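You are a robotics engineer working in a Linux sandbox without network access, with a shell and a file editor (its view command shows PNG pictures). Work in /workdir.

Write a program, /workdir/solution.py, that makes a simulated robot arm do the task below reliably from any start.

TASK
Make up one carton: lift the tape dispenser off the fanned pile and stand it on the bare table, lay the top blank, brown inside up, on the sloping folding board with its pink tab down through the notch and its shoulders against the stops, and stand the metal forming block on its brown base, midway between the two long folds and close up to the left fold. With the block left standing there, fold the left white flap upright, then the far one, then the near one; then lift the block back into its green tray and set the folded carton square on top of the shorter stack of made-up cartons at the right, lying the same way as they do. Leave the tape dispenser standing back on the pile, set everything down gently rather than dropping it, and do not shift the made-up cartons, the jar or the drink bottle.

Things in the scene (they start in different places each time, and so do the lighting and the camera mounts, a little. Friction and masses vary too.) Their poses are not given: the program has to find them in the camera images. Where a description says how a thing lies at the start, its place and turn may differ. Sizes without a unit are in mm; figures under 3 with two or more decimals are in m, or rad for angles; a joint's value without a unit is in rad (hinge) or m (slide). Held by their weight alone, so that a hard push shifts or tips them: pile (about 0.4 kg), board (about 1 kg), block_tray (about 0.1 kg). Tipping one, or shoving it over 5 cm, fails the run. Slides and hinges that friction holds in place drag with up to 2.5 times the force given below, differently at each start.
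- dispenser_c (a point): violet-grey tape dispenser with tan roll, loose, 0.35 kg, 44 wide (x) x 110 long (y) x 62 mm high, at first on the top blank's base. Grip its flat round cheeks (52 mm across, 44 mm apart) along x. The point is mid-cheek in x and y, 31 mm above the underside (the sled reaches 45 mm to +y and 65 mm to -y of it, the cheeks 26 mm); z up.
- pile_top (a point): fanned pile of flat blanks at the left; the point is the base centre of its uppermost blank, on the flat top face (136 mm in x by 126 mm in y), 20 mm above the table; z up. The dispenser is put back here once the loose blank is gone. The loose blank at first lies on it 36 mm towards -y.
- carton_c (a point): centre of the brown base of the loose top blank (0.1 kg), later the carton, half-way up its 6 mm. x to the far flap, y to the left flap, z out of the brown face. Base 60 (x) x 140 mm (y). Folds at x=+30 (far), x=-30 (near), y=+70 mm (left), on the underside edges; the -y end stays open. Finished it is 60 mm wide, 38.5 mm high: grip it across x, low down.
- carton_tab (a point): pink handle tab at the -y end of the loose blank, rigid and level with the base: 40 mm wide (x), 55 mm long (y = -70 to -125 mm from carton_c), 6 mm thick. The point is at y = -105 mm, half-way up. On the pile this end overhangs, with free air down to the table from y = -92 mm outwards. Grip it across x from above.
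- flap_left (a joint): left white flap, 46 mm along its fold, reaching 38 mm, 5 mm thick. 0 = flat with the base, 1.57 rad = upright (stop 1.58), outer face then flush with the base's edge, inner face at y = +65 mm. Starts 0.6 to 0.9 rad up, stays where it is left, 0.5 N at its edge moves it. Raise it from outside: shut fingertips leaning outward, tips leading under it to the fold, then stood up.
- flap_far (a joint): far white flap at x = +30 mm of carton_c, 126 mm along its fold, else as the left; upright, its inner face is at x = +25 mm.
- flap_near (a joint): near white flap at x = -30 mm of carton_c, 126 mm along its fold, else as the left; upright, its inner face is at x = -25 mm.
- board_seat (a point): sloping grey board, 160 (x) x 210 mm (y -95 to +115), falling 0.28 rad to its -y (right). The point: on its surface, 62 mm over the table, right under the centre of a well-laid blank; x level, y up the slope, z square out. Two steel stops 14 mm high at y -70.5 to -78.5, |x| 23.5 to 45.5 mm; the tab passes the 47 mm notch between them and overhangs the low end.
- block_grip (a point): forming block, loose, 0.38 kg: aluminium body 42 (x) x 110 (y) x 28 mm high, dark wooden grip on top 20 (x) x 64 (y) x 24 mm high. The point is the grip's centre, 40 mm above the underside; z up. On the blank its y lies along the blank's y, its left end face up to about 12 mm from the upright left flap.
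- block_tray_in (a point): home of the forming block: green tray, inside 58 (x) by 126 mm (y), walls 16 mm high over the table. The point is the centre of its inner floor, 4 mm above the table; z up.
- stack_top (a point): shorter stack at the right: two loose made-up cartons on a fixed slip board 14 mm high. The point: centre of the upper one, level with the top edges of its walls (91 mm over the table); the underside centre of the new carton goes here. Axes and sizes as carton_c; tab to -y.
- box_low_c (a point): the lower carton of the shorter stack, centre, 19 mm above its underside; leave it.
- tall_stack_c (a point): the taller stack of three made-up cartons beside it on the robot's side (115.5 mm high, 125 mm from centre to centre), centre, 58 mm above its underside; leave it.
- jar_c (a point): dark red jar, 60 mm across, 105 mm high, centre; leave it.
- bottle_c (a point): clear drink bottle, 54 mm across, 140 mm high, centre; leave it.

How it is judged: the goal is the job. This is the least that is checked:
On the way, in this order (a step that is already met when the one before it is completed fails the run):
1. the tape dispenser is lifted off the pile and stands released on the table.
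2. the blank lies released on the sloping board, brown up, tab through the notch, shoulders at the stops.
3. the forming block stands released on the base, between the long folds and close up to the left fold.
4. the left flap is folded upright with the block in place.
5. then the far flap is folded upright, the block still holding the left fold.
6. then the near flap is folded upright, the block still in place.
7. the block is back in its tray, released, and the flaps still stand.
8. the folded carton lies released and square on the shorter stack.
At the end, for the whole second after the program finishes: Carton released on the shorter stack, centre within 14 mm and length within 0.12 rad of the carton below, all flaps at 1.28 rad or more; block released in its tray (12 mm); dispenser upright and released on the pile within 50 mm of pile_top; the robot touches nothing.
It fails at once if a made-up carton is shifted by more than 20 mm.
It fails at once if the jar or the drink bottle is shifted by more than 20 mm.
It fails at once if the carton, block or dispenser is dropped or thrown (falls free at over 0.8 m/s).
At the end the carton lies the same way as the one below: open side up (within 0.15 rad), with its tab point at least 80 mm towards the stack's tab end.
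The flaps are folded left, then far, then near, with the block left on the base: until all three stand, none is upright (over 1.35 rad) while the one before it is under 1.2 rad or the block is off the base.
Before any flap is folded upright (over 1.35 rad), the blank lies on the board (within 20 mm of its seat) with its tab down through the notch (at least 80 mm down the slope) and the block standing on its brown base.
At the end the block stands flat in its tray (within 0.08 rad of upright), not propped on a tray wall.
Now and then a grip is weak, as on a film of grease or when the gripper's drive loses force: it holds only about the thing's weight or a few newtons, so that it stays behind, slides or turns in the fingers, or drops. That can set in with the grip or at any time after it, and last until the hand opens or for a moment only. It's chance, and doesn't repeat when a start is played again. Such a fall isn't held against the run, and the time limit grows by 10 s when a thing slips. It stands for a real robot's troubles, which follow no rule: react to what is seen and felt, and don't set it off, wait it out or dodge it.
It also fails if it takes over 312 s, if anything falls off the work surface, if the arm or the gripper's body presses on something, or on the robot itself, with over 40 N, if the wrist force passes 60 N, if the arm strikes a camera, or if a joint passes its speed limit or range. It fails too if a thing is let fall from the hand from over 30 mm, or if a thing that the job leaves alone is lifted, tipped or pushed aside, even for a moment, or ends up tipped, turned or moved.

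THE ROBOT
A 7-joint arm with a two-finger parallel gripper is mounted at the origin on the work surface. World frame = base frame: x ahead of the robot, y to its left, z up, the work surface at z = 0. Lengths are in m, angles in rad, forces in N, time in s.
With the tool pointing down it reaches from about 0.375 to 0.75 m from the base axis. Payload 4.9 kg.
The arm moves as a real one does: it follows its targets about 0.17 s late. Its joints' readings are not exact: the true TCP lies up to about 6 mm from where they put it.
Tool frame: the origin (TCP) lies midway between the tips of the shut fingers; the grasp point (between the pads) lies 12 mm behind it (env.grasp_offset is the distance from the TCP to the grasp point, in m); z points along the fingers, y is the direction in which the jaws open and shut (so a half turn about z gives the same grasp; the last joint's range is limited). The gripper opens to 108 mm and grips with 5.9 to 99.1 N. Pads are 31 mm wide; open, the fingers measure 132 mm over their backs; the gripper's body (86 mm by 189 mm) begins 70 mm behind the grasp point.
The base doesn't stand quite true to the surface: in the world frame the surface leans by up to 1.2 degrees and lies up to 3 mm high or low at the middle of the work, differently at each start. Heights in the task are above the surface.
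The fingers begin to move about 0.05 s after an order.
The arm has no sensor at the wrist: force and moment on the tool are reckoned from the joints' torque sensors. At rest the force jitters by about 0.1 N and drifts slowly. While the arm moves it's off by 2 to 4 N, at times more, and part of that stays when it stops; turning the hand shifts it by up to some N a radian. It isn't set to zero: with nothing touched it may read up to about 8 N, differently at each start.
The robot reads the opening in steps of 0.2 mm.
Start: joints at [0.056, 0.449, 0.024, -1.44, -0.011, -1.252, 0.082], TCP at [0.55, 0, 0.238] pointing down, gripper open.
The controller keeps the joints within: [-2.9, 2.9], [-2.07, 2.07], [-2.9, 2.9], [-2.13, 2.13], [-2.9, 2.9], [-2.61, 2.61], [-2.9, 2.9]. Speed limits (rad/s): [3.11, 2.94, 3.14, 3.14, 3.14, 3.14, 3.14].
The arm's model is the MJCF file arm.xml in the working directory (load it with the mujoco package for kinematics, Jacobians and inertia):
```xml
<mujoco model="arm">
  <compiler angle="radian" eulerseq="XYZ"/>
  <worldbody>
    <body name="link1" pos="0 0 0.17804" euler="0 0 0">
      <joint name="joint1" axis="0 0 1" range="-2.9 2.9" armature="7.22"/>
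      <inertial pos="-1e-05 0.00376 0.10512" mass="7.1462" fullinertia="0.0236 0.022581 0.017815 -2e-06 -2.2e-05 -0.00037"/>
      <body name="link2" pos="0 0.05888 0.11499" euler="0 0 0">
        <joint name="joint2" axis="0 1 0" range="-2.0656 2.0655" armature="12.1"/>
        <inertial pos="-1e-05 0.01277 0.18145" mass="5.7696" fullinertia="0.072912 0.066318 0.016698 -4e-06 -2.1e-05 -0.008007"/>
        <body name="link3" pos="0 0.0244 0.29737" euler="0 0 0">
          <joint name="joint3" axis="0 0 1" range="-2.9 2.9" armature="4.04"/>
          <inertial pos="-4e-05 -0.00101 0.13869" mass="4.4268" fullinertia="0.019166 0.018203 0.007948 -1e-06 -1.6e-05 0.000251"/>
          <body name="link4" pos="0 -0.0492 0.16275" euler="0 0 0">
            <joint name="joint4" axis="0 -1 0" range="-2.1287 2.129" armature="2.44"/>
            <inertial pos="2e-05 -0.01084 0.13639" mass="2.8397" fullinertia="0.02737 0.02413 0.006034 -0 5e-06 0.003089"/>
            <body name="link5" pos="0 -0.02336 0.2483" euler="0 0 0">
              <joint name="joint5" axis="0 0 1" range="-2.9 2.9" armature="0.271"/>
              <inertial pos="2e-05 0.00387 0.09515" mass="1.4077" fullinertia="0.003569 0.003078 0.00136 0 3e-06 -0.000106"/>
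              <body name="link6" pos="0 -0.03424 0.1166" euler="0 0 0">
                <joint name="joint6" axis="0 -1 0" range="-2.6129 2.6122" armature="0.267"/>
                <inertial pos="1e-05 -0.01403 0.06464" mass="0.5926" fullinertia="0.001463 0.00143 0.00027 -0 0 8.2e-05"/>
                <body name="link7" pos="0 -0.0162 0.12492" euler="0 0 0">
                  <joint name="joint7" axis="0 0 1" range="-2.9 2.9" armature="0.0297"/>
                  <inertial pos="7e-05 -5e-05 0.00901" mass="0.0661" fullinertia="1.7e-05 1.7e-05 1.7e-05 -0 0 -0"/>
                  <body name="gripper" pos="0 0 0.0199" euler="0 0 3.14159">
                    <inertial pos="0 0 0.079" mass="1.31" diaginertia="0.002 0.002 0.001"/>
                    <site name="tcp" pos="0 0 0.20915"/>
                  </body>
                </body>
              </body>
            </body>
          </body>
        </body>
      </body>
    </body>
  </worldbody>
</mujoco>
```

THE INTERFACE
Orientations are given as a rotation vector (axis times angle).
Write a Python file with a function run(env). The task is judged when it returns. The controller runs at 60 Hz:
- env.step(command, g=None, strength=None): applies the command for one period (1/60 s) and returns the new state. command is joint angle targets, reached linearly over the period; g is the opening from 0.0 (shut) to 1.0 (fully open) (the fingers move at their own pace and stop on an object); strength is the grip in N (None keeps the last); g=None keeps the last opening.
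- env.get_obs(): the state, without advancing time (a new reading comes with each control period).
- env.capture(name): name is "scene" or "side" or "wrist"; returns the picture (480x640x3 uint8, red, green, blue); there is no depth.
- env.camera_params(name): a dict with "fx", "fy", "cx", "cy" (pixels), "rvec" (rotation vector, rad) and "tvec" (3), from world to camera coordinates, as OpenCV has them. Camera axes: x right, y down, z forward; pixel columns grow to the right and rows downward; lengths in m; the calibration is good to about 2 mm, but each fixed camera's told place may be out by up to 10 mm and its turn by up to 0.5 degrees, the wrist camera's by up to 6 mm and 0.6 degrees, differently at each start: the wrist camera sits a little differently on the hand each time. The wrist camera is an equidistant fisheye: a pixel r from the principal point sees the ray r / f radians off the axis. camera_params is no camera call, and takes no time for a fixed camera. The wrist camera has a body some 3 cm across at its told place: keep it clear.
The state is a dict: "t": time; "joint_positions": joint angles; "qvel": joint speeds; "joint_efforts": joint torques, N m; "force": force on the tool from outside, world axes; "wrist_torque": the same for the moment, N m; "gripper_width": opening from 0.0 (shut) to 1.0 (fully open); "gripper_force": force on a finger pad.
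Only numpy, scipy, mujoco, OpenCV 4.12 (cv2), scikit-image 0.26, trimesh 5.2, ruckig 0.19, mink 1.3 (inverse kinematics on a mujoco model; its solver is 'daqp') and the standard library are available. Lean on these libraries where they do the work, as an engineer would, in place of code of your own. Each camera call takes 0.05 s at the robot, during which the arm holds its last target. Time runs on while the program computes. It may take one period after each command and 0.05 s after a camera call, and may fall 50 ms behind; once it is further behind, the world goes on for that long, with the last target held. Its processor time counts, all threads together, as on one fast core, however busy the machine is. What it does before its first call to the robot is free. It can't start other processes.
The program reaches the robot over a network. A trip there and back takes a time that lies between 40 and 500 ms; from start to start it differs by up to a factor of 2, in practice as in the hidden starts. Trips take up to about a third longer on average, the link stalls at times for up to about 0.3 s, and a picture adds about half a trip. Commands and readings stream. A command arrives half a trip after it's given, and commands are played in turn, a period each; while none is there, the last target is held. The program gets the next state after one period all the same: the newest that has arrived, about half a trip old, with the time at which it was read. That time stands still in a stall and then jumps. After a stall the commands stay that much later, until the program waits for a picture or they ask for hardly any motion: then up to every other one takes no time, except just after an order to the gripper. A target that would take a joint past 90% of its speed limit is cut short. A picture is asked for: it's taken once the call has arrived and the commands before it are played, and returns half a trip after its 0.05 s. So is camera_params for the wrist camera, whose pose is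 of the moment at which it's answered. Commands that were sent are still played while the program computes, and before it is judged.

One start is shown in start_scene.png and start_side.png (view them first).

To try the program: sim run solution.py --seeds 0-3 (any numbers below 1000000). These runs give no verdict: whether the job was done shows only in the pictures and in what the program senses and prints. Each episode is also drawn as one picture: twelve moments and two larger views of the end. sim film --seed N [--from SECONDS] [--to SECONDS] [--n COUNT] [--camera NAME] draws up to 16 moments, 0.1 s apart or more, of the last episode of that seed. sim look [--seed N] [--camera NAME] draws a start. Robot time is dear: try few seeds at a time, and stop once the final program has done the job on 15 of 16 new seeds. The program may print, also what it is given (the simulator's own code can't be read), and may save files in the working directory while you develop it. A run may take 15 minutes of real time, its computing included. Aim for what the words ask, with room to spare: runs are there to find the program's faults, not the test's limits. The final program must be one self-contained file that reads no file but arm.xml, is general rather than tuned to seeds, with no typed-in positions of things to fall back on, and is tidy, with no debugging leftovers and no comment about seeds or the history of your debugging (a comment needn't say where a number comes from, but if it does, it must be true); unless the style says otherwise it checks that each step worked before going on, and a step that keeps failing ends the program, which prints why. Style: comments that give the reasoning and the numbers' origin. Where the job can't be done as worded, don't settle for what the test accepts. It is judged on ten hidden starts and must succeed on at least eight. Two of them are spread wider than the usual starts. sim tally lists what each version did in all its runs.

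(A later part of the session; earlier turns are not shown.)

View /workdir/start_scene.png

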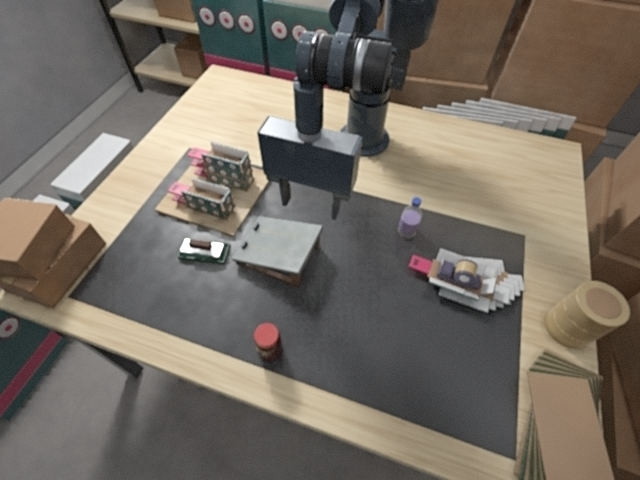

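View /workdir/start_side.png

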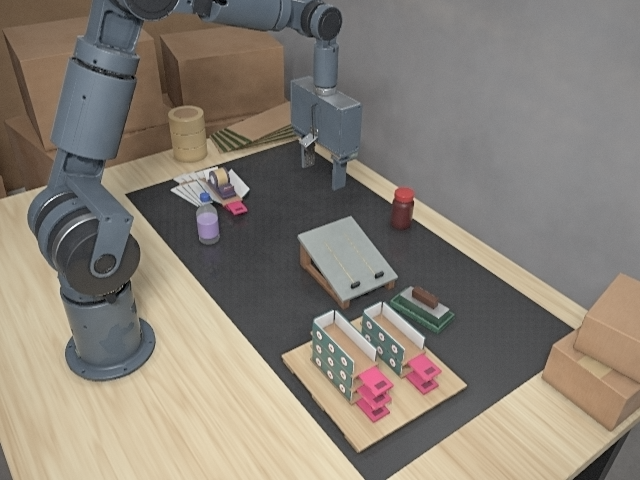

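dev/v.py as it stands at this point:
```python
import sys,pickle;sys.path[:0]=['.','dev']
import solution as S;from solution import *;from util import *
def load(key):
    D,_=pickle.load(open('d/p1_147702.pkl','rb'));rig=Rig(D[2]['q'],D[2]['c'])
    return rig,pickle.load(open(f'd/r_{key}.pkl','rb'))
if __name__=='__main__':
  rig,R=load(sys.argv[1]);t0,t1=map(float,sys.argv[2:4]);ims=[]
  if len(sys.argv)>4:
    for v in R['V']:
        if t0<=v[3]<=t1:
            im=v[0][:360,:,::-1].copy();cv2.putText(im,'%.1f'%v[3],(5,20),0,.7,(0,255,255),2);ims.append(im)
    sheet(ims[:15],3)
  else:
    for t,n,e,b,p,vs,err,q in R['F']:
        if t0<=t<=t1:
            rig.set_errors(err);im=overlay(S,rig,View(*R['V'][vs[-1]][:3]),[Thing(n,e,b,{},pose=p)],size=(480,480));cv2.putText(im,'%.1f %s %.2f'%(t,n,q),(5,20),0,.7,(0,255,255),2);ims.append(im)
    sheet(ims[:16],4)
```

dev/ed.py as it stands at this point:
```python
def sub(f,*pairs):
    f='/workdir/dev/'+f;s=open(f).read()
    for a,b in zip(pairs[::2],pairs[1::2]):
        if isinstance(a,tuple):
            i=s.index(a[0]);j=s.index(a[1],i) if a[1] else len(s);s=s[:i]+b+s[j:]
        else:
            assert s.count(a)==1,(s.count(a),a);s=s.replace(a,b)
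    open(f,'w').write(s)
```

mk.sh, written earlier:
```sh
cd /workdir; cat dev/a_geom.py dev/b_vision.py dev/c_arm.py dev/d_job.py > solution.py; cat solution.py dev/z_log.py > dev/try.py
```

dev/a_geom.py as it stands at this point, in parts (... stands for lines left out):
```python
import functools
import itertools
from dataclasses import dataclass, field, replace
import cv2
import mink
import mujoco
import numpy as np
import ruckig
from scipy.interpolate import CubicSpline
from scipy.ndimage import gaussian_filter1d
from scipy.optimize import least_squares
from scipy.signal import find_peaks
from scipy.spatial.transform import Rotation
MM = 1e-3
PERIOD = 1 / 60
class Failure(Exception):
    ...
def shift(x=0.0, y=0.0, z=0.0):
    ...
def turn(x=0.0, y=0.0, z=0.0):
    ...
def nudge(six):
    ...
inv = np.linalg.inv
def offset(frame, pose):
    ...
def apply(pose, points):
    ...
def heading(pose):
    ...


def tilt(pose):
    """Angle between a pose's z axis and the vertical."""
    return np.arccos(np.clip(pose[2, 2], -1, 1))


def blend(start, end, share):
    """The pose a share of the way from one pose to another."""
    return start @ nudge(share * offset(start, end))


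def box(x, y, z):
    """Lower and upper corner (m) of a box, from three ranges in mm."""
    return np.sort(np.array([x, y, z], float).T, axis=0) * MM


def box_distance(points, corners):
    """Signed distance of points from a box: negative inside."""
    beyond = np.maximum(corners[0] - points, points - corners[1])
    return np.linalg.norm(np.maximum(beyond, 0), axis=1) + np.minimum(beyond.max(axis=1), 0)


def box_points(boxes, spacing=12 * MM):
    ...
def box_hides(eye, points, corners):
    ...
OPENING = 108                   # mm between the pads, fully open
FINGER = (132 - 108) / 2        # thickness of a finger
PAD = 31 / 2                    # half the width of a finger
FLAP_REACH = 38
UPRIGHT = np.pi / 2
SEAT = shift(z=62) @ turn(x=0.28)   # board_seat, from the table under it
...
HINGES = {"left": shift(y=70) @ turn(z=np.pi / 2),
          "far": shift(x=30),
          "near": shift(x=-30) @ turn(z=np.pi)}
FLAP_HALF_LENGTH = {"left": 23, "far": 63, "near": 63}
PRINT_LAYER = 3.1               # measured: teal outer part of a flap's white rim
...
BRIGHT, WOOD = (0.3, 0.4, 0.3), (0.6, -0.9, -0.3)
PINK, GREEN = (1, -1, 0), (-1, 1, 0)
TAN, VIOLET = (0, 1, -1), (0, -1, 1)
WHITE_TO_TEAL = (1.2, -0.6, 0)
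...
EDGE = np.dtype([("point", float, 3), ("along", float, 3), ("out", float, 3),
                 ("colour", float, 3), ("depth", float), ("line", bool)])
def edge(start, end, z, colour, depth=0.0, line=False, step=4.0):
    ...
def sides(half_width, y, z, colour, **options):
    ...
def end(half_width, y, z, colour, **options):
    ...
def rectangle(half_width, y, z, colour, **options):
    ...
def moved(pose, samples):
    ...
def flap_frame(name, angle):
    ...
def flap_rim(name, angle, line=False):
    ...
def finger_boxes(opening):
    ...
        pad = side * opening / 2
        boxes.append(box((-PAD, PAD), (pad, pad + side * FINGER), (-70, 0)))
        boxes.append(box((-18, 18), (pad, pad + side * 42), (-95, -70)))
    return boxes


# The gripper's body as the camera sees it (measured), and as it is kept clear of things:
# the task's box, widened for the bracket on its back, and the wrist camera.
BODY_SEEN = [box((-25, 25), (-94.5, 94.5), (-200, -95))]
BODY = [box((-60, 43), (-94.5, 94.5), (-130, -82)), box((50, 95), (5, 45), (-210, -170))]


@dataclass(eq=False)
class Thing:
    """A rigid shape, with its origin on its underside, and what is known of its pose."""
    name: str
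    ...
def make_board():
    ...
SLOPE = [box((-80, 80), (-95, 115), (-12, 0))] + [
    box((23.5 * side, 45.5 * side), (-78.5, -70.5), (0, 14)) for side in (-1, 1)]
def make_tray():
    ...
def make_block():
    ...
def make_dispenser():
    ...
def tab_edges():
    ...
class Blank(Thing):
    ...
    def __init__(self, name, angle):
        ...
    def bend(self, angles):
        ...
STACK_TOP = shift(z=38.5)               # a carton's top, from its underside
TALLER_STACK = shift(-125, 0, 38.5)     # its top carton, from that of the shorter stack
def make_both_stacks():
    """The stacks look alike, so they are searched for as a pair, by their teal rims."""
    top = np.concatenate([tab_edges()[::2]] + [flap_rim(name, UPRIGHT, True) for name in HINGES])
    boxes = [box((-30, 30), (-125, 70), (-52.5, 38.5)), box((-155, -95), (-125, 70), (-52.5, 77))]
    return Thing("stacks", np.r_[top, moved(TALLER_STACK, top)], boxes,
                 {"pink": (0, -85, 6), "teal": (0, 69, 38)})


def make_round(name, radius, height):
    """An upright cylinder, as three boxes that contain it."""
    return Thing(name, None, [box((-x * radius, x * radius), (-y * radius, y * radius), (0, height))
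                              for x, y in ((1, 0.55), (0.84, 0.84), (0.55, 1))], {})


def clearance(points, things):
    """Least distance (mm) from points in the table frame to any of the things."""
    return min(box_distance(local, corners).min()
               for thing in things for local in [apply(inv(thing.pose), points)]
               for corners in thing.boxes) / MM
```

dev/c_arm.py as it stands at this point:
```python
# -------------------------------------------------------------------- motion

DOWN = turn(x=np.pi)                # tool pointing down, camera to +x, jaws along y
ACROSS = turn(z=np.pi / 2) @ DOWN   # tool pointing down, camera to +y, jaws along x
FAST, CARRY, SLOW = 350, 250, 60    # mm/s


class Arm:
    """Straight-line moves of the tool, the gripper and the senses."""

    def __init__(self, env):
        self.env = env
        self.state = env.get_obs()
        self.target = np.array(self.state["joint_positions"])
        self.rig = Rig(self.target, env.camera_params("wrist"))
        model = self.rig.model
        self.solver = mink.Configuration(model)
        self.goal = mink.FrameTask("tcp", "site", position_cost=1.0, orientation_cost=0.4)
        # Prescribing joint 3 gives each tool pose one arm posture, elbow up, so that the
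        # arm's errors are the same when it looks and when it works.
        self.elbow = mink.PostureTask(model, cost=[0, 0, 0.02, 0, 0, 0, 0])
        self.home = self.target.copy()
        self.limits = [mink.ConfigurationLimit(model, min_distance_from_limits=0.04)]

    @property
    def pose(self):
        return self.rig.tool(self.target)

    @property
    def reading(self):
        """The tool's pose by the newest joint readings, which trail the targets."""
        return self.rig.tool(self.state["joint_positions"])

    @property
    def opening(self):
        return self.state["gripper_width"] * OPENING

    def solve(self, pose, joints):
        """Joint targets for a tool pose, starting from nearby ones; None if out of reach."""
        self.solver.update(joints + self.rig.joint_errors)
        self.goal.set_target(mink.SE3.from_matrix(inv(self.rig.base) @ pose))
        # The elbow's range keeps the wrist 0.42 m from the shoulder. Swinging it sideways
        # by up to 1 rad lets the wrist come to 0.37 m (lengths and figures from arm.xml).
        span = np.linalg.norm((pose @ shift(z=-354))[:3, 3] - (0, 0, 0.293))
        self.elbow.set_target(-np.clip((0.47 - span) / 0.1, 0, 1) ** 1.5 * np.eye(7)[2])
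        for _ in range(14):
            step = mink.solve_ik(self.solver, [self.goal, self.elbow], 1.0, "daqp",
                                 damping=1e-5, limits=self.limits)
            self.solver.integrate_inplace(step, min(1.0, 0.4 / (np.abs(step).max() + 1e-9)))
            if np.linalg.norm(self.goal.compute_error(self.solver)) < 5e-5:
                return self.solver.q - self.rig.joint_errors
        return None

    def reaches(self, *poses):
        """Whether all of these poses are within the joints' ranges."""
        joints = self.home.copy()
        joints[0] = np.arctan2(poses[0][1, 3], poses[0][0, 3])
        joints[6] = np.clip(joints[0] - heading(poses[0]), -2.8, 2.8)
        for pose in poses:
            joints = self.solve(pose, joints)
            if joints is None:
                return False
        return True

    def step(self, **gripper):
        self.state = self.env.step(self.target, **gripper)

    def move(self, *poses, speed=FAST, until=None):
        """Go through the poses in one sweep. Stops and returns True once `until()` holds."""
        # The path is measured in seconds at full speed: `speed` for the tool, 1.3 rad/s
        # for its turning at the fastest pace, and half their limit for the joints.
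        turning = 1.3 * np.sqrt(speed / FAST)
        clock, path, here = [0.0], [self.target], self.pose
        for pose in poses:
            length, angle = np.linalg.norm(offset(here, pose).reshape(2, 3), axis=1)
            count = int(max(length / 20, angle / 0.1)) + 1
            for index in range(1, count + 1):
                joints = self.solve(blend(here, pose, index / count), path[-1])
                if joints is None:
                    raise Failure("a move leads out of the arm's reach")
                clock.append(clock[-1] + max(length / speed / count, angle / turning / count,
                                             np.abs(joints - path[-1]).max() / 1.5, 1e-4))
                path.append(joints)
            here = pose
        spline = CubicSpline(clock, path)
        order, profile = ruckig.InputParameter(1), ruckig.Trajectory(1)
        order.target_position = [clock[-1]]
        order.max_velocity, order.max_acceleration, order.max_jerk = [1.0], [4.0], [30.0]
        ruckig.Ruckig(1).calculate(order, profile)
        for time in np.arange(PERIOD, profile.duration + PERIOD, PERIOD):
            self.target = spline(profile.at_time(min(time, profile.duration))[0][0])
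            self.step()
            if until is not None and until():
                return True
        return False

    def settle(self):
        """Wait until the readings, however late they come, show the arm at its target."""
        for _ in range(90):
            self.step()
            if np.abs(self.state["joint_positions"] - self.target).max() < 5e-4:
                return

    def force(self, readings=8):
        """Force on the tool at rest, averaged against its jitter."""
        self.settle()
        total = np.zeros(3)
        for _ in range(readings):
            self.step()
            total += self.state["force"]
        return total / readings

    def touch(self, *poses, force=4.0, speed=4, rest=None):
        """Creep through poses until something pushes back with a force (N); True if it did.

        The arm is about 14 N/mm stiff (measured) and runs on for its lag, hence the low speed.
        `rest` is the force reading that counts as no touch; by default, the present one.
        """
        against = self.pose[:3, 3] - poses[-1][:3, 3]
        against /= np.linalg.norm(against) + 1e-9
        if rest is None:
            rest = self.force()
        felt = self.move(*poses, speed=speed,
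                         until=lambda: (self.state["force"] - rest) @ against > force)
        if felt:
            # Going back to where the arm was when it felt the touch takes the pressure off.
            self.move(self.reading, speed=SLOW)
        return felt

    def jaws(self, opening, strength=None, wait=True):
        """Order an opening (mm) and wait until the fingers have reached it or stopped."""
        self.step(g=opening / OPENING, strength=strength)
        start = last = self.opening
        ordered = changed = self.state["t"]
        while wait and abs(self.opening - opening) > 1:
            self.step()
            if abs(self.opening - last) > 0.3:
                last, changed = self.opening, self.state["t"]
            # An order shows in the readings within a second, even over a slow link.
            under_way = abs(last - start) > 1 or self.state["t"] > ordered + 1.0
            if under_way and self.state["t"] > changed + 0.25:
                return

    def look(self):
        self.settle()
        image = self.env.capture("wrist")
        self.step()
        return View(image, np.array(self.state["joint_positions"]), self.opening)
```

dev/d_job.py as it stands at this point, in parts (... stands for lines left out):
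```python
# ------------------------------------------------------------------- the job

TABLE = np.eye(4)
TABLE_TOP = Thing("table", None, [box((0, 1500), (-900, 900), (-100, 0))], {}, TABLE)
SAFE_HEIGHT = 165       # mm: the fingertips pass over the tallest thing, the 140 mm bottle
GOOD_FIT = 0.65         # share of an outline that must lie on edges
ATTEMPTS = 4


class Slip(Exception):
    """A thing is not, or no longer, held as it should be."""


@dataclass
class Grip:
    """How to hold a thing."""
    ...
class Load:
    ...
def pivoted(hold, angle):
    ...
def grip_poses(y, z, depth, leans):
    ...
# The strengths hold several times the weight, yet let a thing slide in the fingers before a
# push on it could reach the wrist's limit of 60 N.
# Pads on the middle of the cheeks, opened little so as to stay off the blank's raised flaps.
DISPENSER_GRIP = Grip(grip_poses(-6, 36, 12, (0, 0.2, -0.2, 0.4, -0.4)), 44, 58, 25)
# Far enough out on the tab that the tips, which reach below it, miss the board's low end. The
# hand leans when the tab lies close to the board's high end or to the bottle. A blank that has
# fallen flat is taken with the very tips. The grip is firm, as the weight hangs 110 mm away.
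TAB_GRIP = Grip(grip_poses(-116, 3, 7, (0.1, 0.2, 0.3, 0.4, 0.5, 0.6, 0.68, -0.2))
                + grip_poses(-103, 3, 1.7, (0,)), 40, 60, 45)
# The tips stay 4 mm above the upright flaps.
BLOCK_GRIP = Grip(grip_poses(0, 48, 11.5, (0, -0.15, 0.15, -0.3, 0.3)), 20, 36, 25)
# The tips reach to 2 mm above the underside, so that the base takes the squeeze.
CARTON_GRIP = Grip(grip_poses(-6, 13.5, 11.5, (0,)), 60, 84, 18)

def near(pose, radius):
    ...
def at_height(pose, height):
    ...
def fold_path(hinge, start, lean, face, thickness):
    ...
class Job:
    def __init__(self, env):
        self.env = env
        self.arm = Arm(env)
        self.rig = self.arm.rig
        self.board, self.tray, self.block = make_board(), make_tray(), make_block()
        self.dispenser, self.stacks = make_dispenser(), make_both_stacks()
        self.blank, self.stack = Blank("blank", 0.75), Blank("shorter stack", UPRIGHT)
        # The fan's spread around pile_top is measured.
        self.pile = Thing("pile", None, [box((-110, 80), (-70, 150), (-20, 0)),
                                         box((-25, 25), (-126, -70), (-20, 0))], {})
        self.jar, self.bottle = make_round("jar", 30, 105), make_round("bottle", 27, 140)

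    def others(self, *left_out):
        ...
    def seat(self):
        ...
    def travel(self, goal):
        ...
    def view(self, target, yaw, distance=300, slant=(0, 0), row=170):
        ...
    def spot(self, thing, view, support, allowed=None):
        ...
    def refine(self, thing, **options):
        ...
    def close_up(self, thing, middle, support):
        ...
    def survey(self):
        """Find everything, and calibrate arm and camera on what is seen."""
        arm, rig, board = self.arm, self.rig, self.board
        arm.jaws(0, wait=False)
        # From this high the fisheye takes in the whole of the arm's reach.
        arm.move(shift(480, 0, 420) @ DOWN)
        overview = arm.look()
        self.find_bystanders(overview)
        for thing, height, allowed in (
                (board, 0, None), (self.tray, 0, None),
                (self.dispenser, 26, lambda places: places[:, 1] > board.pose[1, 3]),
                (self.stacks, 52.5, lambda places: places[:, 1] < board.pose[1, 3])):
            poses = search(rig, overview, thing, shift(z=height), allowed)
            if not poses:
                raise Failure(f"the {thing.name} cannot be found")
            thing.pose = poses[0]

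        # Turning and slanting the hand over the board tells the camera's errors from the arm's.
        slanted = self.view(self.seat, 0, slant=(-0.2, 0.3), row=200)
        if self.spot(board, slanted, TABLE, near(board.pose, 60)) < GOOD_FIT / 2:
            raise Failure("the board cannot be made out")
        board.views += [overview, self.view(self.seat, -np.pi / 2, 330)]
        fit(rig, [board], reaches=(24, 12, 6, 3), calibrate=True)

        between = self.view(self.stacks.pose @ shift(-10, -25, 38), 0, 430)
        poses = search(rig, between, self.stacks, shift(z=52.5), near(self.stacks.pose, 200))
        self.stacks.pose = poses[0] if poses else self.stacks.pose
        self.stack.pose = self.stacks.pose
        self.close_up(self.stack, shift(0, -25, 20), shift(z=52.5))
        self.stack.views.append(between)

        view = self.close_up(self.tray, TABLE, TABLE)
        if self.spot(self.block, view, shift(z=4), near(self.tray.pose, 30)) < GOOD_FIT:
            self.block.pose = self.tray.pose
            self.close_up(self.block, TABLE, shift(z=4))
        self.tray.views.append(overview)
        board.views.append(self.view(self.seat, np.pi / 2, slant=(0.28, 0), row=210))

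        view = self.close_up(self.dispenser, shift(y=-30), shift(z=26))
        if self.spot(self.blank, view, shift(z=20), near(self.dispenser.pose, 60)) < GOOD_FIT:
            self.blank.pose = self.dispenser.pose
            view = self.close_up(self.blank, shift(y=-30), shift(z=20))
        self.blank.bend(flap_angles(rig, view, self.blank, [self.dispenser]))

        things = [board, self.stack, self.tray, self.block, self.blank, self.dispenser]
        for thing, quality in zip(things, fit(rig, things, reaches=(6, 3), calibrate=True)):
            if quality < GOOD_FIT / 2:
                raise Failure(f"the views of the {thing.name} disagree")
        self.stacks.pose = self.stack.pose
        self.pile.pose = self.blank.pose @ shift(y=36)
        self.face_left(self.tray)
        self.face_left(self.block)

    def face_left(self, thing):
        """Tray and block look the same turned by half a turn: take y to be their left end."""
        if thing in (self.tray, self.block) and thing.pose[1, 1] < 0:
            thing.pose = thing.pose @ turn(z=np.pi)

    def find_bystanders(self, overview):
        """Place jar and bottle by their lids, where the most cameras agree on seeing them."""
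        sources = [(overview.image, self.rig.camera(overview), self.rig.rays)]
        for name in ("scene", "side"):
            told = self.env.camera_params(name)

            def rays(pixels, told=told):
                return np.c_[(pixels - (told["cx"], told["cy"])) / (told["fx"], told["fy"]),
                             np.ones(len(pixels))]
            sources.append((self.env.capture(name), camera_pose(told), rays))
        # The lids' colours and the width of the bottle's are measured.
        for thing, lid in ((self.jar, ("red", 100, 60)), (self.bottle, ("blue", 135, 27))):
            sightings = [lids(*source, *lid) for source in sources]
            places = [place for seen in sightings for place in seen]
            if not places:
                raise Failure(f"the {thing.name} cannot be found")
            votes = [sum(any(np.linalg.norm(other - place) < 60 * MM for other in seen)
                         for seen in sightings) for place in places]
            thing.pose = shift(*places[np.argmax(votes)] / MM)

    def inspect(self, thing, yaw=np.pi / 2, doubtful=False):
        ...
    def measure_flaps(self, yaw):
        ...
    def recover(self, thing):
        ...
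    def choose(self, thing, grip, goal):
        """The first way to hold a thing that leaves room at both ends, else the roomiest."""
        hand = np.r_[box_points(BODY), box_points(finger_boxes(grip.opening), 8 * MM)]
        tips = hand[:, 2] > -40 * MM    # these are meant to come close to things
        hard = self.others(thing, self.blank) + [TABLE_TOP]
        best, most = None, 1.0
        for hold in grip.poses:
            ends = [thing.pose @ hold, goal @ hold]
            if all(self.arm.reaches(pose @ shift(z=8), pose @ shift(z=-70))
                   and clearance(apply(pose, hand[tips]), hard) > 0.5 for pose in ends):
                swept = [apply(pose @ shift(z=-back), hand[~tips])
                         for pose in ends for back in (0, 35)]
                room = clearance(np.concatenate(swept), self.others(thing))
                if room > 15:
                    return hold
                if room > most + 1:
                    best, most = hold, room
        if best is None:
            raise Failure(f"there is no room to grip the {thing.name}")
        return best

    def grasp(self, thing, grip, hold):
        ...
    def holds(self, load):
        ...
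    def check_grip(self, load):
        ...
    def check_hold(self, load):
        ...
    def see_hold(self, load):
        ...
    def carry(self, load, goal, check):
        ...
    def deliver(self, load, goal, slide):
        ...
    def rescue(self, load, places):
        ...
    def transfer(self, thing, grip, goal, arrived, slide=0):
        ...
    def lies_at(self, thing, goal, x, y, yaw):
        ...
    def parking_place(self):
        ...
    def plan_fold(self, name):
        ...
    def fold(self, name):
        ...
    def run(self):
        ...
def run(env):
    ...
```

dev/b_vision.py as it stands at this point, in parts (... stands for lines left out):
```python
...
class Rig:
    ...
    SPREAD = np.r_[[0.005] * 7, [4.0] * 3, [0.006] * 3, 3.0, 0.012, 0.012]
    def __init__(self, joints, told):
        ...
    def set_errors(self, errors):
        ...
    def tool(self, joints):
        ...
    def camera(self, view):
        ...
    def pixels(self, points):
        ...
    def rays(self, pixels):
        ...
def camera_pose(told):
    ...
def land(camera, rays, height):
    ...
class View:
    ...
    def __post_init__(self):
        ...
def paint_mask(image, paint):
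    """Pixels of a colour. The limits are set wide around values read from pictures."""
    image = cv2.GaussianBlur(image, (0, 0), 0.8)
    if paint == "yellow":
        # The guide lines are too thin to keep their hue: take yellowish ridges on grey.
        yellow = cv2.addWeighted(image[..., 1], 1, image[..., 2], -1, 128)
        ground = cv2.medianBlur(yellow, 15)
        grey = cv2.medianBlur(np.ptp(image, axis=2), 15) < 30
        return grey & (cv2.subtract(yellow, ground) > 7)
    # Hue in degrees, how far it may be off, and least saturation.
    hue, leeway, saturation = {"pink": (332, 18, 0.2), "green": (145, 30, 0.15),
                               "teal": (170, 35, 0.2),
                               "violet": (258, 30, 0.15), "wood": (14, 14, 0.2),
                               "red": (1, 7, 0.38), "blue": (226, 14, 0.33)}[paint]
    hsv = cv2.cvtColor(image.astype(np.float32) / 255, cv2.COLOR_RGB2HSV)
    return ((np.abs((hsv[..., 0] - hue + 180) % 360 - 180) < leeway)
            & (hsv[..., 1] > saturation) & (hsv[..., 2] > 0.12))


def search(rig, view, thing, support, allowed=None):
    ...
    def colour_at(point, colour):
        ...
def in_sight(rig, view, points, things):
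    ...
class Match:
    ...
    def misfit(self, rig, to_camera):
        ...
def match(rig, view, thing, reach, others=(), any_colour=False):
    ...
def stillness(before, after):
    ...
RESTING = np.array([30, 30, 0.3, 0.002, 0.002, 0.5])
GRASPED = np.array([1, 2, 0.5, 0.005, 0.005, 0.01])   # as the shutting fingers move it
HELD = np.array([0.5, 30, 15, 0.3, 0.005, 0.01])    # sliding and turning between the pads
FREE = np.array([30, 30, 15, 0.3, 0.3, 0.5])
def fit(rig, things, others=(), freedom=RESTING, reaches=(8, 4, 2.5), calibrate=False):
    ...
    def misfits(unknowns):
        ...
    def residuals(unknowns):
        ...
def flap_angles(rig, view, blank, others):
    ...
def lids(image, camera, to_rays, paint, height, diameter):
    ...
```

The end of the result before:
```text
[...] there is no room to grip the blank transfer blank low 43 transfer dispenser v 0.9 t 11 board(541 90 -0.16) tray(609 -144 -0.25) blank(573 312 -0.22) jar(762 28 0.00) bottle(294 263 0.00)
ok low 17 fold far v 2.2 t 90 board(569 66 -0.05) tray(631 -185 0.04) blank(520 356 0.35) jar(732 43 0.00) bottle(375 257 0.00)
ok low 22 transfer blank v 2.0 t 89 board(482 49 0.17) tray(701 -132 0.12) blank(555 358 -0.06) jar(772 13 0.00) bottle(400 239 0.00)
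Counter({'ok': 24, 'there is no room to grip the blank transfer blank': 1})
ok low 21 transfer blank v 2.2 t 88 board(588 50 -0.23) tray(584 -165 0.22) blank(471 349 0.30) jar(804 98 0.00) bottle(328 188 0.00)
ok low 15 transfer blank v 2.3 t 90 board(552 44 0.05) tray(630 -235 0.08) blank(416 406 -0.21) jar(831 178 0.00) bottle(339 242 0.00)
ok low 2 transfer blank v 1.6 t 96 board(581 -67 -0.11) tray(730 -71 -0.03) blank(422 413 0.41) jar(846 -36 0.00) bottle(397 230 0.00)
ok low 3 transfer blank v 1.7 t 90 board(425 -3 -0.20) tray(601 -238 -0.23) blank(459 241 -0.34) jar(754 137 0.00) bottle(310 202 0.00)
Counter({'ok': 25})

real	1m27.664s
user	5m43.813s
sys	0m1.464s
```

```bash
cd /workdir; mkdir -p looks; for s in $(seq 100 179); do p=$(sim look --seed $s | cut -d' ' -f2); mv $p looks/s$s.png; done; cat > dev/t7.py <<'E'
import sys;sys.path[:0]=['.','dev']
from v import *
told=pickle.load(open('d/p1_176361.pkl','rb'))[0][0]['c'];cam=camera_pose(told)
rays=lambda p:np.c_[(p - (told["cx"], told["cy"])) / (told["fx"], told["fy"]),np.ones(len(p))]
out=[];nb=nj=0
for s in range(100,180):
    im=cv2.imread(f'looks/s{s}.png')[...,::-1].copy()
    def blobs(paint,h):
        n,l,st,c=cv2.connectedComponentsWithStats(paint_mask(im,paint).astype(np.uint8))
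        return [(st[i,4],p,im[l==i].mean()) for i in range(1,n) for p in [land(cam,rays(c[i:i+1]),h)[0,:2]] if .15<p[0]<.8 and 0<p[1]<.6 and st[i,4]>30]
    j=lids(im,cam,rays,'red',100,60);nj+=len(j)!=1;nb+=len(lids(im,cam,rays,'blue',135,27))!=1
    if len(j)!=1:print(s,j)
    t=max(blobs('pink',.026),key=lambda b:b[0])[1];b=min(blobs('violet',.055),key=lambda b:b[1][0])[1]
    out.append((round(np.linalg.norm(t-b)*1e3),s,(t*1e3).round(),(b*1e3).round()))
out.sort();print(nj,nb);[print(*o) for o in out[:14]]
sheet([cv2.resize(cv2.imread(f'looks/s{o[1]}.png')[150:350,230:530],None,fx=1.6,fy=1.6) for o in out[:9]])
E
python dev/t7.py
```

View /workdir/m.png

```text
0 19
89 104 [348. 330.] [285. 266.]
100 144 [367. 246.] [284. 188.]
128 134 [424. 198.] [297. 190.]
136 100 [494. 193.] [372. 253.]
143 128 [382. 365.] [342. 227.]
150 175 [420. 219.] [279. 269.]
159 147 [440. 338.] [309. 248.]
162 173 [401. 318.] [276. 216.]
165 124 [426. 201.] [268. 251.]
167 155 [485. 355.] [356. 248.]
169 106 [478. 280.] [314. 241.]
169 166 [361. 238.] [203. 176.]
170 102 [382. 326.] [236. 238.]
175 136 [435. 349.] [286. 258.]
```

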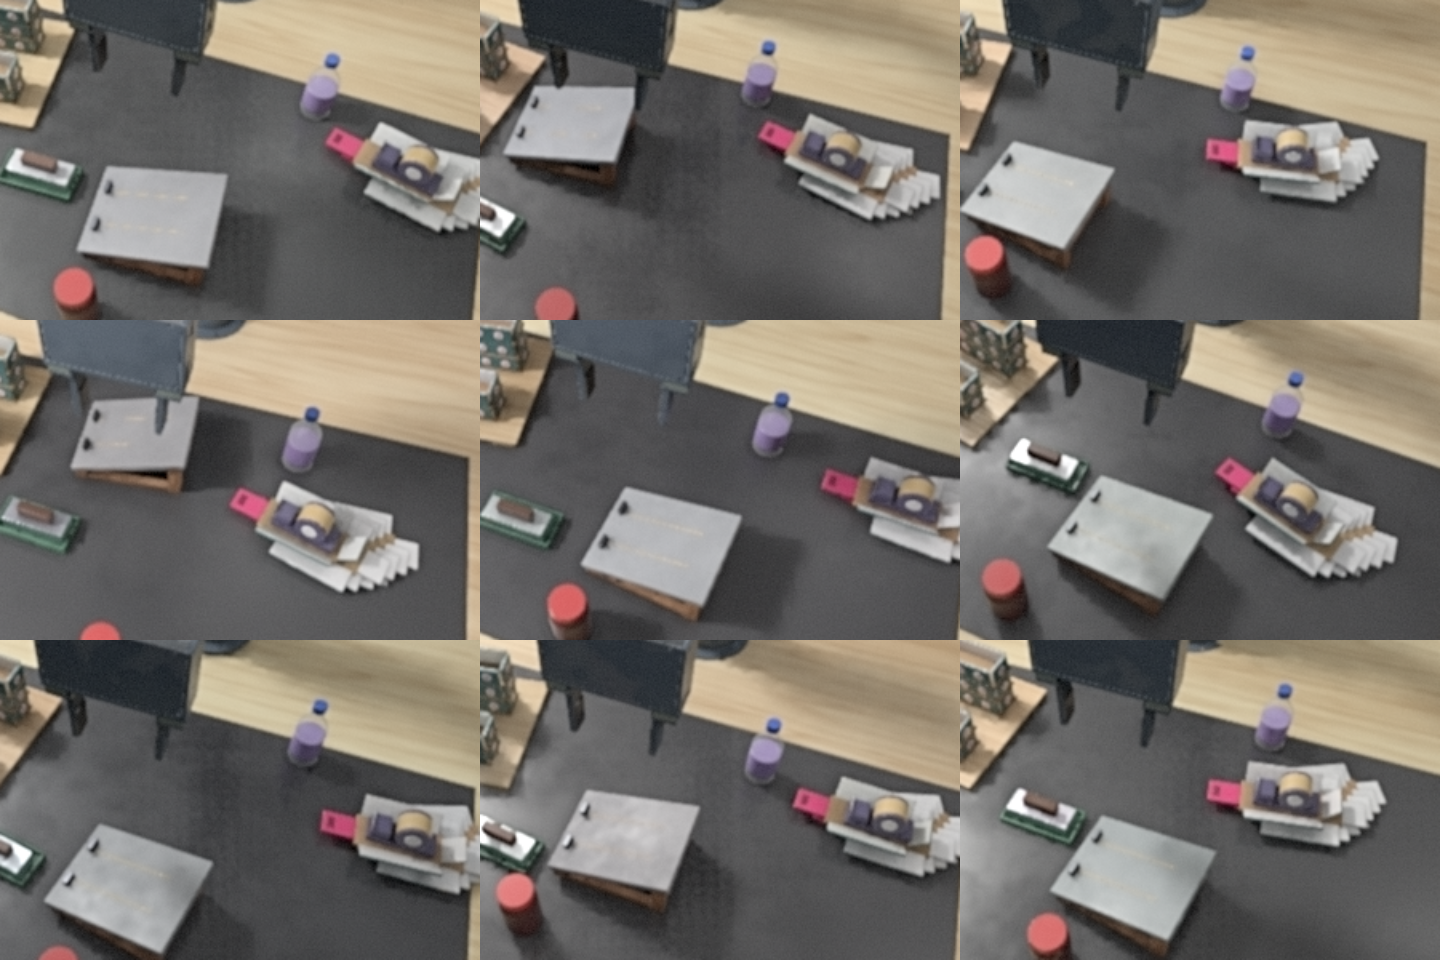

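```bash
cd /workdir/dev; python - <<'E'
from ed import sub
sub('a_geom.py',('def tilt(','def box('),'''def blend(start, end, share):
    """The pose a share of the way from one pose to another.

    The heading never passes through +-pi, which the last joint could not follow.
    """
    first, last = heading(start), heading(end)
    slants = [turn(z=-heading(pose)) @ shift(*-pose[:3, 3] / MM) @ pose for pose in (start, end)]
    return (shift(*(start + share * (end - start))[:3, 3] / MM)
            @ turn(z=first + share * (last - first)) @ slants[0] @ nudge(share * offset(*slants)))


''','BODY = [box((-60, 43), (-94.5, 94.5), (-130, -82)), box(','BODY = [box((-43, 43), (-94.5, 94.5), (-140, -82)), box((-62, -43), (-25, 25), (-130, -82)),\n        box(',"the task's box, widened for the bracket on its back, and","the task's box, the bracket on its back (measured) and",
('def make_round','def clearance'),'''def make_round(name, *tiers):
    """Upright cylinders, given by radius and height, each as four boxes that contain it."""
    return Thing(name, None, [box((-x * radius, x * radius), (-y * radius, y * radius), (0, height))
                              for x, y in ((1, 0.45), (0.9, 0.71), (0.71, 0.9), (0.45, 1))
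                              for radius, height in tiers], {})


''')
sub('c_arm.py','''            count = int(max''','''            angle = max(angle, abs(heading(pose) - heading(here)))
            count = int(max''')
sub('d_job.py','''        self.jar, self.bottle = make_round("jar", 30, 105), make_round("bottle", 27, 140)''','''        self.jar = make_round("jar", (30, 105))
        self.bottle = make_round("bottle", (27, 115), (16, 140))    # the neck is measured''',
'0.6, 0.68, -0.2)','0.6, 0.68, -0.1, -0.3)',
'''        # The lids' colours and the width of the bottle's are measured.
        for thing, lid in ((self.jar, ("red", 100, 60)), (self.bottle, ("blue", 135, 27))):''','''        for thing, lid in ((self.jar, JAR_LID), (self.bottle, BOTTLE_CAP)):''',
'ATTEMPTS = 4\n','''ATTEMPTS = 4
# Paint, height of the middle and diameter (mm) of the lids, measured.
JAR_LID, BOTTLE_CAP = ("red", 100, 60), ("blue", 135, 27)
''','''        self.face_left(self.block)

''','''        self.face_left(self.block)

        # The fixed cameras can be 20 mm out: too much if the hand must work beside the bottle.
        work = np.array([pose[:3, 3] for pose in
                         (self.blank.pose, self.blank.pose @ shift(y=-115), self.seat)])
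        if near(self.bottle.pose, 190)(work).any():
            view = self.view(self.bottle.pose @ shift(z=140), np.pi / 2)
            for place in lids(view.image, rig.camera(view), rig.rays, *BOTTLE_CAP):
                if near(self.bottle.pose, 50)(place[None])[0]:
                    self.bottle.pose = shift(*place / MM)

''','''                swept = [apply(pose @ shift(z=-back), hand[~tips])
                         for pose in ends for back in (0, 35)]''','''                swept = [apply(shift(z=up) @ pose @ shift(z=-back), hand[~tips]) for pose in ends
                         for back, up in ((0, 0), (22, 0), (45, 0), (70, 0), (45, 25))]''')
sub('b_vision.py','(226, 14, 0.33)','(226, 14, 0.3)')
E
cd ..; sh dev/mk.sh; sed -i 's/env.vmax>2/env.vmax>2.5/; s/^Job.survey/S.lids=lambda *a:[];Job.survey/' dev/mc.py; export OMP_NUM_THREADS=1; (for i in 1 2; do python dev/mc.py $i 1 25 > d/mc$i.txt 2>&1 & done;  for i in 3 4; do python dev/mc.py $i 1.35 25 > d/mc$i.txt 2>&1 & done; wait); cat d/mc?.txt; sim run dev/try.py --seeds 3,104,7,8 | cut -c1-250
```

```text
UNDEFINED side
ATTR? SPREAD
long 1243
ok low 4 transfer blank v 2.2 t 90 board(583 89 -0.14) tray(610 -171 0.16) blank(487 288 -0.31) jar(763 40 0.00) bottle(334 223 0.00)
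ok low 5 transfer blank v 1.8 t 92 board(551 -43 -0.06) tray(701 -100 0.20) blank(427 400 0.28) jar(824 82 0.00) bottle(362 235 0.00)
Counter({'ok': 25})
there is no room to grip the blank transfer blank low 29 transfer dispenser v 0.9 t 12 board(471 100 -0.05) tray(657 -132 -0.09) blank(422 414 0.29) jar(811 148 0.00) bottle(381 279 0.00)
there is no room to grip the blank transfer blank low 29 transfer dispenser v 0.8 t 11 board(462 -54 -0.11) tray(607 -223 -0.14) blank(427 360 -0.00) jar(818 139 0.00) bottle(314 248 0.00)
ok low 2 transfer blank v 1.9 t 91 board(487 55 0.06) tray(575 -170 0.12) blank(439 345 -0.24) jar(835 106 0.00) bottle(345 204 0.00)
Counter({'ok': 23, 'there is no room to grip the blank transfer blank': 2})
there is no room to grip the blank transfer blank low 43 transfer dispenser v 0.9 t 11 board(541 90 -0.16) tray(609 -144 -0.25) blank(573 312 -0.22) jar(762 28 0.00) bottle(294 263 0.00)
Counter({'ok': 24, 'there is no room to grip the blank transfer blank': 1})
ok low 3 transfer blank v 1.7 t 90 board(425 -3 -0.20) tray(601 -238 -0.23) blank(459 241 -0.34) jar(754 137 0.00) bottle(310 202 0.00)
Counter({'ok': 25})
seed 3: ran (177.87 s, 3.53 s of it while the program computed)
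  peaks (forces smoothed over 0.04 s; joint_speed as a share of its limit): {'wrist_N': 15.54, 'joint_speed': 0.59}
  printed:
    key 191175
       5.6 lowfit board [0.79]
       5.6 lowfit board [0.675]
       5.6 lowfit board [0.659]
      21.0 fit [0.998 0.971 0.99  1.    0.934 0.988] [ 0.009 -7.217  2.235  1.625 -1.743  4.687 -0.916 -0.753 -0.123  1.419  2.537  2.649 -0.597  1.235 -3.104 16.387]
      21.0 board(498 43 0.08) tray(572 -138 3.06) block(570 -135 3.06) dispenser(481 283 0.02) stacks(514 -380 -0.10) blank(480 271 0.02) jar(808 9 0.00) bottle(329 220 0.00) slope(497 43 0.08) {'left': 0.75, 'far': 0.77, 'near': 0.8150000000000001}
      34.6    touch True [ 0.011 -0.007  0.636]
      37.8    placed dispenser [ 0.151 -0.017 -0.046  0.    -0.     0.002]
      44.0    hold blank 0.39 0.99 [ 0.075 -0.06   0.033 -0.     0.008  0.001]
      46.3 the blank slipped: the fingers have lost their force
      47.6    hold blank 0.15 1.0 [ 1.1   -0.017 -1.502  0.004  0.328 -0.001]
      47.6    rescue [197.1903487107761, 18.107543787108327] 0.3281562179816909
      63.8 lowfit blank [0.421]
      63.8 lowfit blank [0.421]
      63.8 lowfit blank [0.421]
      63.8 lowfit blank [0.395]
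      63.8 lowfit blank [0.688]
      63.8 lowfit blank [0.208]
      63.8 lowfit blank [0.234]
      63.8 lowfit blank [0.711]
      63.8 lowfit blank [0.25]
      63.8 lowfit blank [0.684]
      68.3    recover [1.5, 0.9, 1.5, 1.04] 1.0 1.0 [ 0.061  0.161  0.04  -0.003 -0.005  0.   ]
      68.3    placed blank [-0.299  3.786  1.074 -0.002 -0.001  0.002]
      78.1    touch True [0.022 2.968 1.323]
      80.7    slide True [-0.003 -0.076  2.545]
      86.1    placed blank [-0.24  -0.395  0.571 -0.001 -0.    -0.   ]
      89.8 lowfit block [0.795]
      97.6    touch True [ 0.034  0.054 -0.155]
     100.7    placed block [ 0.096 -0.015 -0.289 -0.    -0.     0.   ]
     100.7    fold left 0 0.35
     109.1    flaps [1.565 0.77  0.83 ] [-0.111 -0.947  0.805 -0.001 -0.001  0.001]
     109.1    fold far 0 0.35
     117.5    flaps [1.565 1.565 0.83 ] [-0.757 -1.096  0.833 -0.002 -0.002  0.004]
     117.5    fold near 0 0.25
     124.3    flaps [1.565 1.565 1.571] [-0.616 -1.076  0.78  -0.003 -0.002  0.005]
     138.2    touch True [-0.002 -0.057 -0.927]
     141.3    placed block [ 0.011 -0.047 -0.223 -0.    -0.     0.003]
     155.2    touch True [ 0.084 -0.02  -0.44 ]
     158.6    placed blank [-0.155 -0.067 -0.398  0.    -0.     0.002]
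     173.3    touch True [ 0.007  0.017 -0.792]
     176.4    placed dispenser [ 0.324 -0.327 -0.097  0.    -0.     0.002]
     176.4 done: the carton is made up and stacked
seed 104: ran (196.97 s, 5.06 s of it while the program computed)
  peaks (forces smoothed over 0.04 s; joint_speed as a share of its limit): {'wrist_N': 16.73, 'joint_speed': 0.48}
  printed:
    key 192124
       5.4 lowfit board [0.71]
       5.4 lowfit board [0.535]
       5.4 lowfit board [0.781]
      20.7 fit [1.    1.    1.    1.    0.928 0.988] [  0.051  -6.573   0.305   2.238   0.309   2.654  -0.773   1.089  -2.908  -1.158  -1.164  -3.218  -1.932  -1.376  -7.412 -10.787]
      20.7 board(658 58 0.12) tray(634 -152 0.08) block(630 -148 -3.08) dispenser(411 440 -0.23) stacks(497 -336 0.16) blank(405 419 -0.23) jar(830 22 0.00) bottle(312 259 0.00) slope(658 58 0.12) {'left': 0.8150000000000001, 'far': 0.815000000000000
      28.2    hold dispenser 0.28 1.0 [ 0.441  0.594 -6.026  0.006 -0.017 -0.005]
      28.2 the dispenser slipped: it has moved in the fingers
      28.4    hold dispenser 0.28 1.0 [ -0.59    0.443 -18.165   0.004   0.006  -0.   ]
      28.4    rescue [0.00018810958923837266, 139.99130125339863] 0.006023248092711587
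      34.0 lowfit dispenser [0.583]
      34.0 lowfit dispenser [0.583]
      34.0 lowfit dispenser [0.583]
      34.0 lowfit dispenser [0.288]
      37.9 lowfit dispenser [0.58]
      37.9    recover [1.49, 1.29, 1.5] 0.5802469135802469 0.8395061728395061 [-0.736 -0.42   4.502 -0.009  0.015 -0.   ]
      37.9    placed dispenser [-136.951  -31.371   25.593   -0.008    0.016   -0.006]
      42.6    hold dispenser 0.19 0.98 [  0.474   0.396 -17.825   0.003   0.001   0.002]
      42.6 the dispenser slipped: it has moved in the fingers
      42.8    hold dispenser 0.14 1.0 [  0.437   0.377 -17.753   0.003   0.001   0.002]
      42.8    rescue [0.00019122895725329382, 139.85944008110542] 0.0014748070703443177
      48.3 lowfit dispenser [0.655]
      48.3 lowfit dispenser [0.56]
      48.3 lowfit dispenser [0.679]
      48.3 lowfit dispenser [0.384]
      52.3 lowfit dispenser [0.593]
      52.3    recover [1.49, 1.34, 1.5] 0.5925925925925926 0.8209876543209876 [-0.804 -0.489  4.706 -0.011  0.012 -0.002]
      52.3    placed dispenser [-137.629  -31.686   25.717   -0.01     0.014   -0.009]
      62.4    touch True [-0.012  0.16   0.947]
      65.5    placed dispenser [ 0.168  0.375 -0.117  0.    -0.     0.005]
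      75.0    hold blank 0.4 0.9 [-0.05  -0.045 -0.03   0.001  0.007 -0.   ]
      77.8    touch True [0.038 3.017 0.913]
      80.6    slide True [ 0.025 -0.833  2.105]
      83.7    placed blank [-0.385 -0.487  0.518 -0.001 -0.001 -0.005]
      91.5    hold block 0.49 1.0 [ 0.241  0.648 -4.301  0.003  0.092  0.006]
      91.5 the block slipped: it has moved in the fingers
      91.7    hold block 0.49 1.0 [ 0.252  0.647 -4.349  0.003  0.091  0.006]
      91.7    rescue [195.68853818928034, 4.603374528082593e-05] 0.09099223697553403
     101.6 lowfit block [0.6]
     101.6 lowfit block [0.51]
     101.6 lowfit block [0.229]
     101.6 lowfit block [0.381]
     101.6 lowfit block [0.648]
     101.6 lowfit block [0.638]
     101.6 lowfit block [0.]
     101.6 lowfit block [0.]
     101.6 lowfit block [0.]
     101.6 lowfit block [0.69]
     101.6 lowfit block [0.6]
     101.6 lowfit block [0.324]
     101.6 lowfit block [0.306]
     101.6 lowfit block [0.213]
     101.6 lowfit block [0.571]
     106.6 lowfit block [0.578]
     106.6 lowfit block [0.431]
     106.6    recover [0.95, 1.01, 0.87] 0.5783132530120482 0.4311377245508982 [-6.367 -5.701 17.477 -0.209  0.279  0.078]
     109.0 lowfit block [0.375]
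     109.0 lowfit block [0.]
     109.0 lowfit block [0.]
     109.0 lowfit block [0.333]
     109.0 lowfit block [0.553]
     109.0 lowfit block [0.248]
     109.0 lowfit block [0.218]
     109.0 lowfit block [0.338]
     109.0 lowfit block [0.297]
     109.0 lowfit block [0.626]
     113.6 lowfit block [0.314]
     113.6 lowfit block [0.5]
     113.6    recover [0.74, 0.8] 0.31351351351351353 0.5 [-12.186  -1.678 -12.553  -0.286   0.366  -0.026]
     115.9 lowfit block [0.]
     115.9 lowfit block [0.037]
     115.9 lowfit block [0.037]
     115.9 lowfit block [0.]
     115.9 lowfit block [0.037]
     120.7    recover [1.5, 0.06, 1.5] 0.9591836734693877 0.9795918367346939 [-0.343 -0.938  2.125 -0.017  0.01   0.002]
     120.7    placed block [ 0.328 -1.505 -2.368 -0.001 -0.    -0.006]
     120.7    fold left 0 0.35
     128.9    flaps [1.565 0.83  0.68 ] [-0.24  -1.113  0.759 -0.002 -0.002 -0.002]
     128.9    fold far 0 0.15
     137.9    flaps [1.565 1.565 0.68 ] [-0.472 -1.033  0.789 -0.003 -0.003  0.003]
     137.9    fold near 0 0.35
     144.6    flaps [1.55  1.565 1.571] [-0.408 -1.084  0.756 -0.004 -0.003  0.003]
     158.6    touch True [ 0.036  0.005 -3.208]
     161.1    placed block [-0.192  0.25  -0.21   0.    -0.     0.002]
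     174.9    touch True [ 0.013 -0.043 -1.386]
     178.4    placed blank [-0.305  0.265 -0.593  0.001 -0.     0.   ]
     192.5    touch True [ 0.024 -0.003 -0.753]
     195.6    placed dispenser [-0.131  0.033 -0.172  0.     0.     0.001]
     195.6 done: the carton is made up and stacked
seed 7: ran (190.06 s, 4.05 s of it while the program computed)
  peaks (forces smoothed over 0.04 s; joint_speed as a share of its limit): {'wrist_N': 26.28, 'joint_speed': 0.47}
  printed:
    key 177903
      20.5 fit [1.    1.    0.99  1.    0.986 1.   ] [  0.058  -4.926   1.353   2.143  -0.214   4.827   1.282   1.309  -0.139   0.042   5.251  -2.328   1.115  -1.088 -13.413   6.747]
      20.5 board(569 61 0.05) tray(601 -136 0.05) block(598 -140 0.05) dispenser(572 375 -0.16) stacks(520 -355 0.00) blank(568 358 -0.13) jar(747 67 0.00) bottle(312 247 0.00) slope(569 61 0.05) {'left': 0.75, 'far': 0.725, 'near': 0.74}
      31.6    touch True [ 0.02   0.021 -0.255]
      34.6    placed dispenser [ 0.055 -0.449 -0.025  0.    -0.     0.003]
      46.8    touch True [0.021 2.938 0.111]
      49.5    slide True [ 0.004 -0.65   1.331]
      54.5    placed blank [-0.09  -0.766  0.047 -0.001  0.    -0.001]
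      59.2    hold block 0.08 1.0 [ -1.258   1.373 -16.543   0.004   0.028   0.01 ]
      59.2 the block slipped: it has moved in the fingers
      62.7 lowfit block [0.704]
      64.1 lowfit block [0.759]
      64.1 lowfit block [0.383]
      64.1 lowfit block [0.364]
      64.1 lowfit block [0.333]
      64.1 lowfit block [0.296]
      64.1 lowfit block [0.393]
      68.3    recover [1.49, 1.5, 0.58] 0.8910891089108911 0.9554455445544554 [ 0.206 -0.101  1.808 -0.003 -0.003  0.   ]
      68.3    placed block [  17.044 -214.126   -7.551   -0.282   -0.       0.002]
      76.4    hold block 0.46 0.82 [-0.043  0.697 -4.035  0.003  0.094  0.003]
      76.4 the block slipped: it has moved in the fingers
      76.7    hold block 0.46 0.82 [-0.065  0.694 -3.999  0.003  0.095  0.003]
      76.7    rescue [189.18677639253318, 2.7367360596219938e-05] 0.0951493268338019
      87.2 lowfit block [0.296]
      87.2 lowfit block [0.]
      87.2 lowfit block [0.296]
      87.2 lowfit block [0.222]
      91.5 lowfit block [0.658]
      91.5    recover [1.5, 1.15, 1.5] 0.6581632653061225 0.9217877094972067 [-0.323  1.581  4.729  0.018 -0.007  0.002]
      91.5    placed block [ 0.648 -0.523  0.638  0.016 -0.007  0.006]
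      91.5    fold left 0 0.35
      99.9    flaps [1.565 0.725 0.755] [-0.039 -0.79   0.173 -0.001 -0.     0.001]
      99.9    fold far 0 0.35
     108.5    flaps [1.565 1.565 0.755] [-0.465 -0.892  0.321 -0.002 -0.001  0.005]
     108.5    fold near 0 0.35
     116.0    flaps [1.565 1.565 1.571] [-0.047 -0.971  0.329 -0.003 -0.001  0.001]
     129.2    touch True [ 0.149 -0.044 -0.37 ]
     132.4    placed block [ 0.068  0.224 -0.144 -0.    -0.     0.007]
     137.3 the blank slipped: the fingers have lost their force
     137.5    rescue [8.8555537664681e-05, 416.60687319018484] -1.5040389444259048e-49
     143.5 lowfit blank [0.725]
     143.5 lowfit blank [0.725]
     143.5 lowfit blank [0.725]
     143.5 lowfit blank [0.529]
     143.5 lowfit blank [0.676]
     147.8    recover [1.46, 1.04, 1.46] 0.9310344827586207 0.9137931034482759 [ 0.505  0.065  0.265  0.002 -0.017 -0.003]
     147.8    placed blank [ 60.019 412.169 -29.424   0.278   0.001   0.031]
     159.7    touch True [ 0.06  -0.012 -1.197]
     162.5    placed blank [-0.128  0.264 -0.367 -0.    -0.     0.002]
     174.0    hold dispenser 0.52 1.0 [ 0.23   0.49  -3.102  0.005 -0.012 -0.   ]
     174.0 the dispenser slipped: it has moved in the fingers
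     174.2    hold dispenser 0.52 1.0 [ 0.208  0.465 -3.011  0.004 -0.012 -0.   ]
     174.2    rescue [165.87646365101085, 4.227039972279101e-05] -0.012282896237948317
     184.3 lowfit dispenser [0.75]
     184.3 lowfit dispenser [0.702]
     184.3 lowfit dispenser [0.44]
     188.6    recover [1.5, 1.42, 1.5] 0.808641975308642 0.8580246913580247 [-0.19   0.179  2.332  0.013  0.007 -0.   ]
     188.6    placed dispenser [ 0.24   0.484 -2.03   0.001 -0.    -0.001]
     188.6 done: the carton is made up and stacked
seed 8: ran (142.15 s, 2.47 s of it while the program computed)
  peaks (forces smoothed over 0.04 s; joint_speed as a share of its limit): {'wrist_N': 11.32, 'joint_speed': 0.51}
  printed:
    key 187172
      20.3 lowfit blank [0.31]
      20.3 fit [1.    1.    0.995 1.    0.875 1.   ] [ 0.056 -7.44   2.039 -1.904  0.375  6.996 -2.979  1.592 -2.402 -0.153 -0.621 -3.599 -5.424  0.828  2.951 -3.515]
      20.3 board(473 -100 0.04) tray(687 -165 3.09) block(685 -169 3.09) dispenser(461 319 0.13) stacks(496 -350 0.05) blank(466 302 0.16) jar(823 18 0.00) bottle(287 201 0.00) slope(473 -100 0.04) {'left': 0.75, 'far': 0.68, 'near': 0.83000000000000
      31.3    touch True [ 0.025 -0.006 -0.669]
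      34.2    placed dispenser [-0.054 -0.312 -0.089  0.     0.    -0.   ]
      46.5    touch True [0.041 2.984 0.041]
      49.1    slide True [ 0.038 -0.137  1.241]
      54.0    placed blank [ 0.195 -0.333  0.215 -0.     0.001 -0.002]
      65.0    touch True [0.016 0.072 0.391]
      68.0    placed block [ 0.032 -0.247 -0.093 -0.    -0.     0.001]
      68.0    fold left 0 0.35
      76.4    flaps [1.565 0.65  0.845] [ 0.033 -0.652  0.503 -0.001  0.001  0.001]
      76.4    fold far 0 0.35
      84.5    flaps [1.565 1.565 0.86 ] [-0.186 -0.821  0.333 -0.001  0.001  0.002]
      84.5    fold near 0 0.35
      92.0    flaps [1.565 1.565 1.571] [ 0.028 -0.778  0.155 -0.001  0.001  0.001]
     105.4    touch True [ 0.043 -0.044 -0.911]
     107.9    placed block [ 0.057  0.144 -0.106 -0.    -0.     0.001]
     121.4    touch True [ 0.029  0.016 -0.622]
     124.4    placed blank [ 0.313 -0.235 -0.281 -0.     0.    -0.001]
     137.8    touch True [0.01  0.039 0.034]
     140.8    placed dispenser [-0.122  0.034 -0.114  0.     0.     0.001]
     140.8 done: the carton is made up and stacked
seed 3 drawn, picture: /workdir/pics/film_31_3.png
seed 7 drawn, picture: /workdir/pics/film_31_7.png
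seed 8 drawn, picture: /workdir/pics/film_31_8.png
seed 104 drawn, picture: /workdir/pics/film_31_104.png
4 run
```

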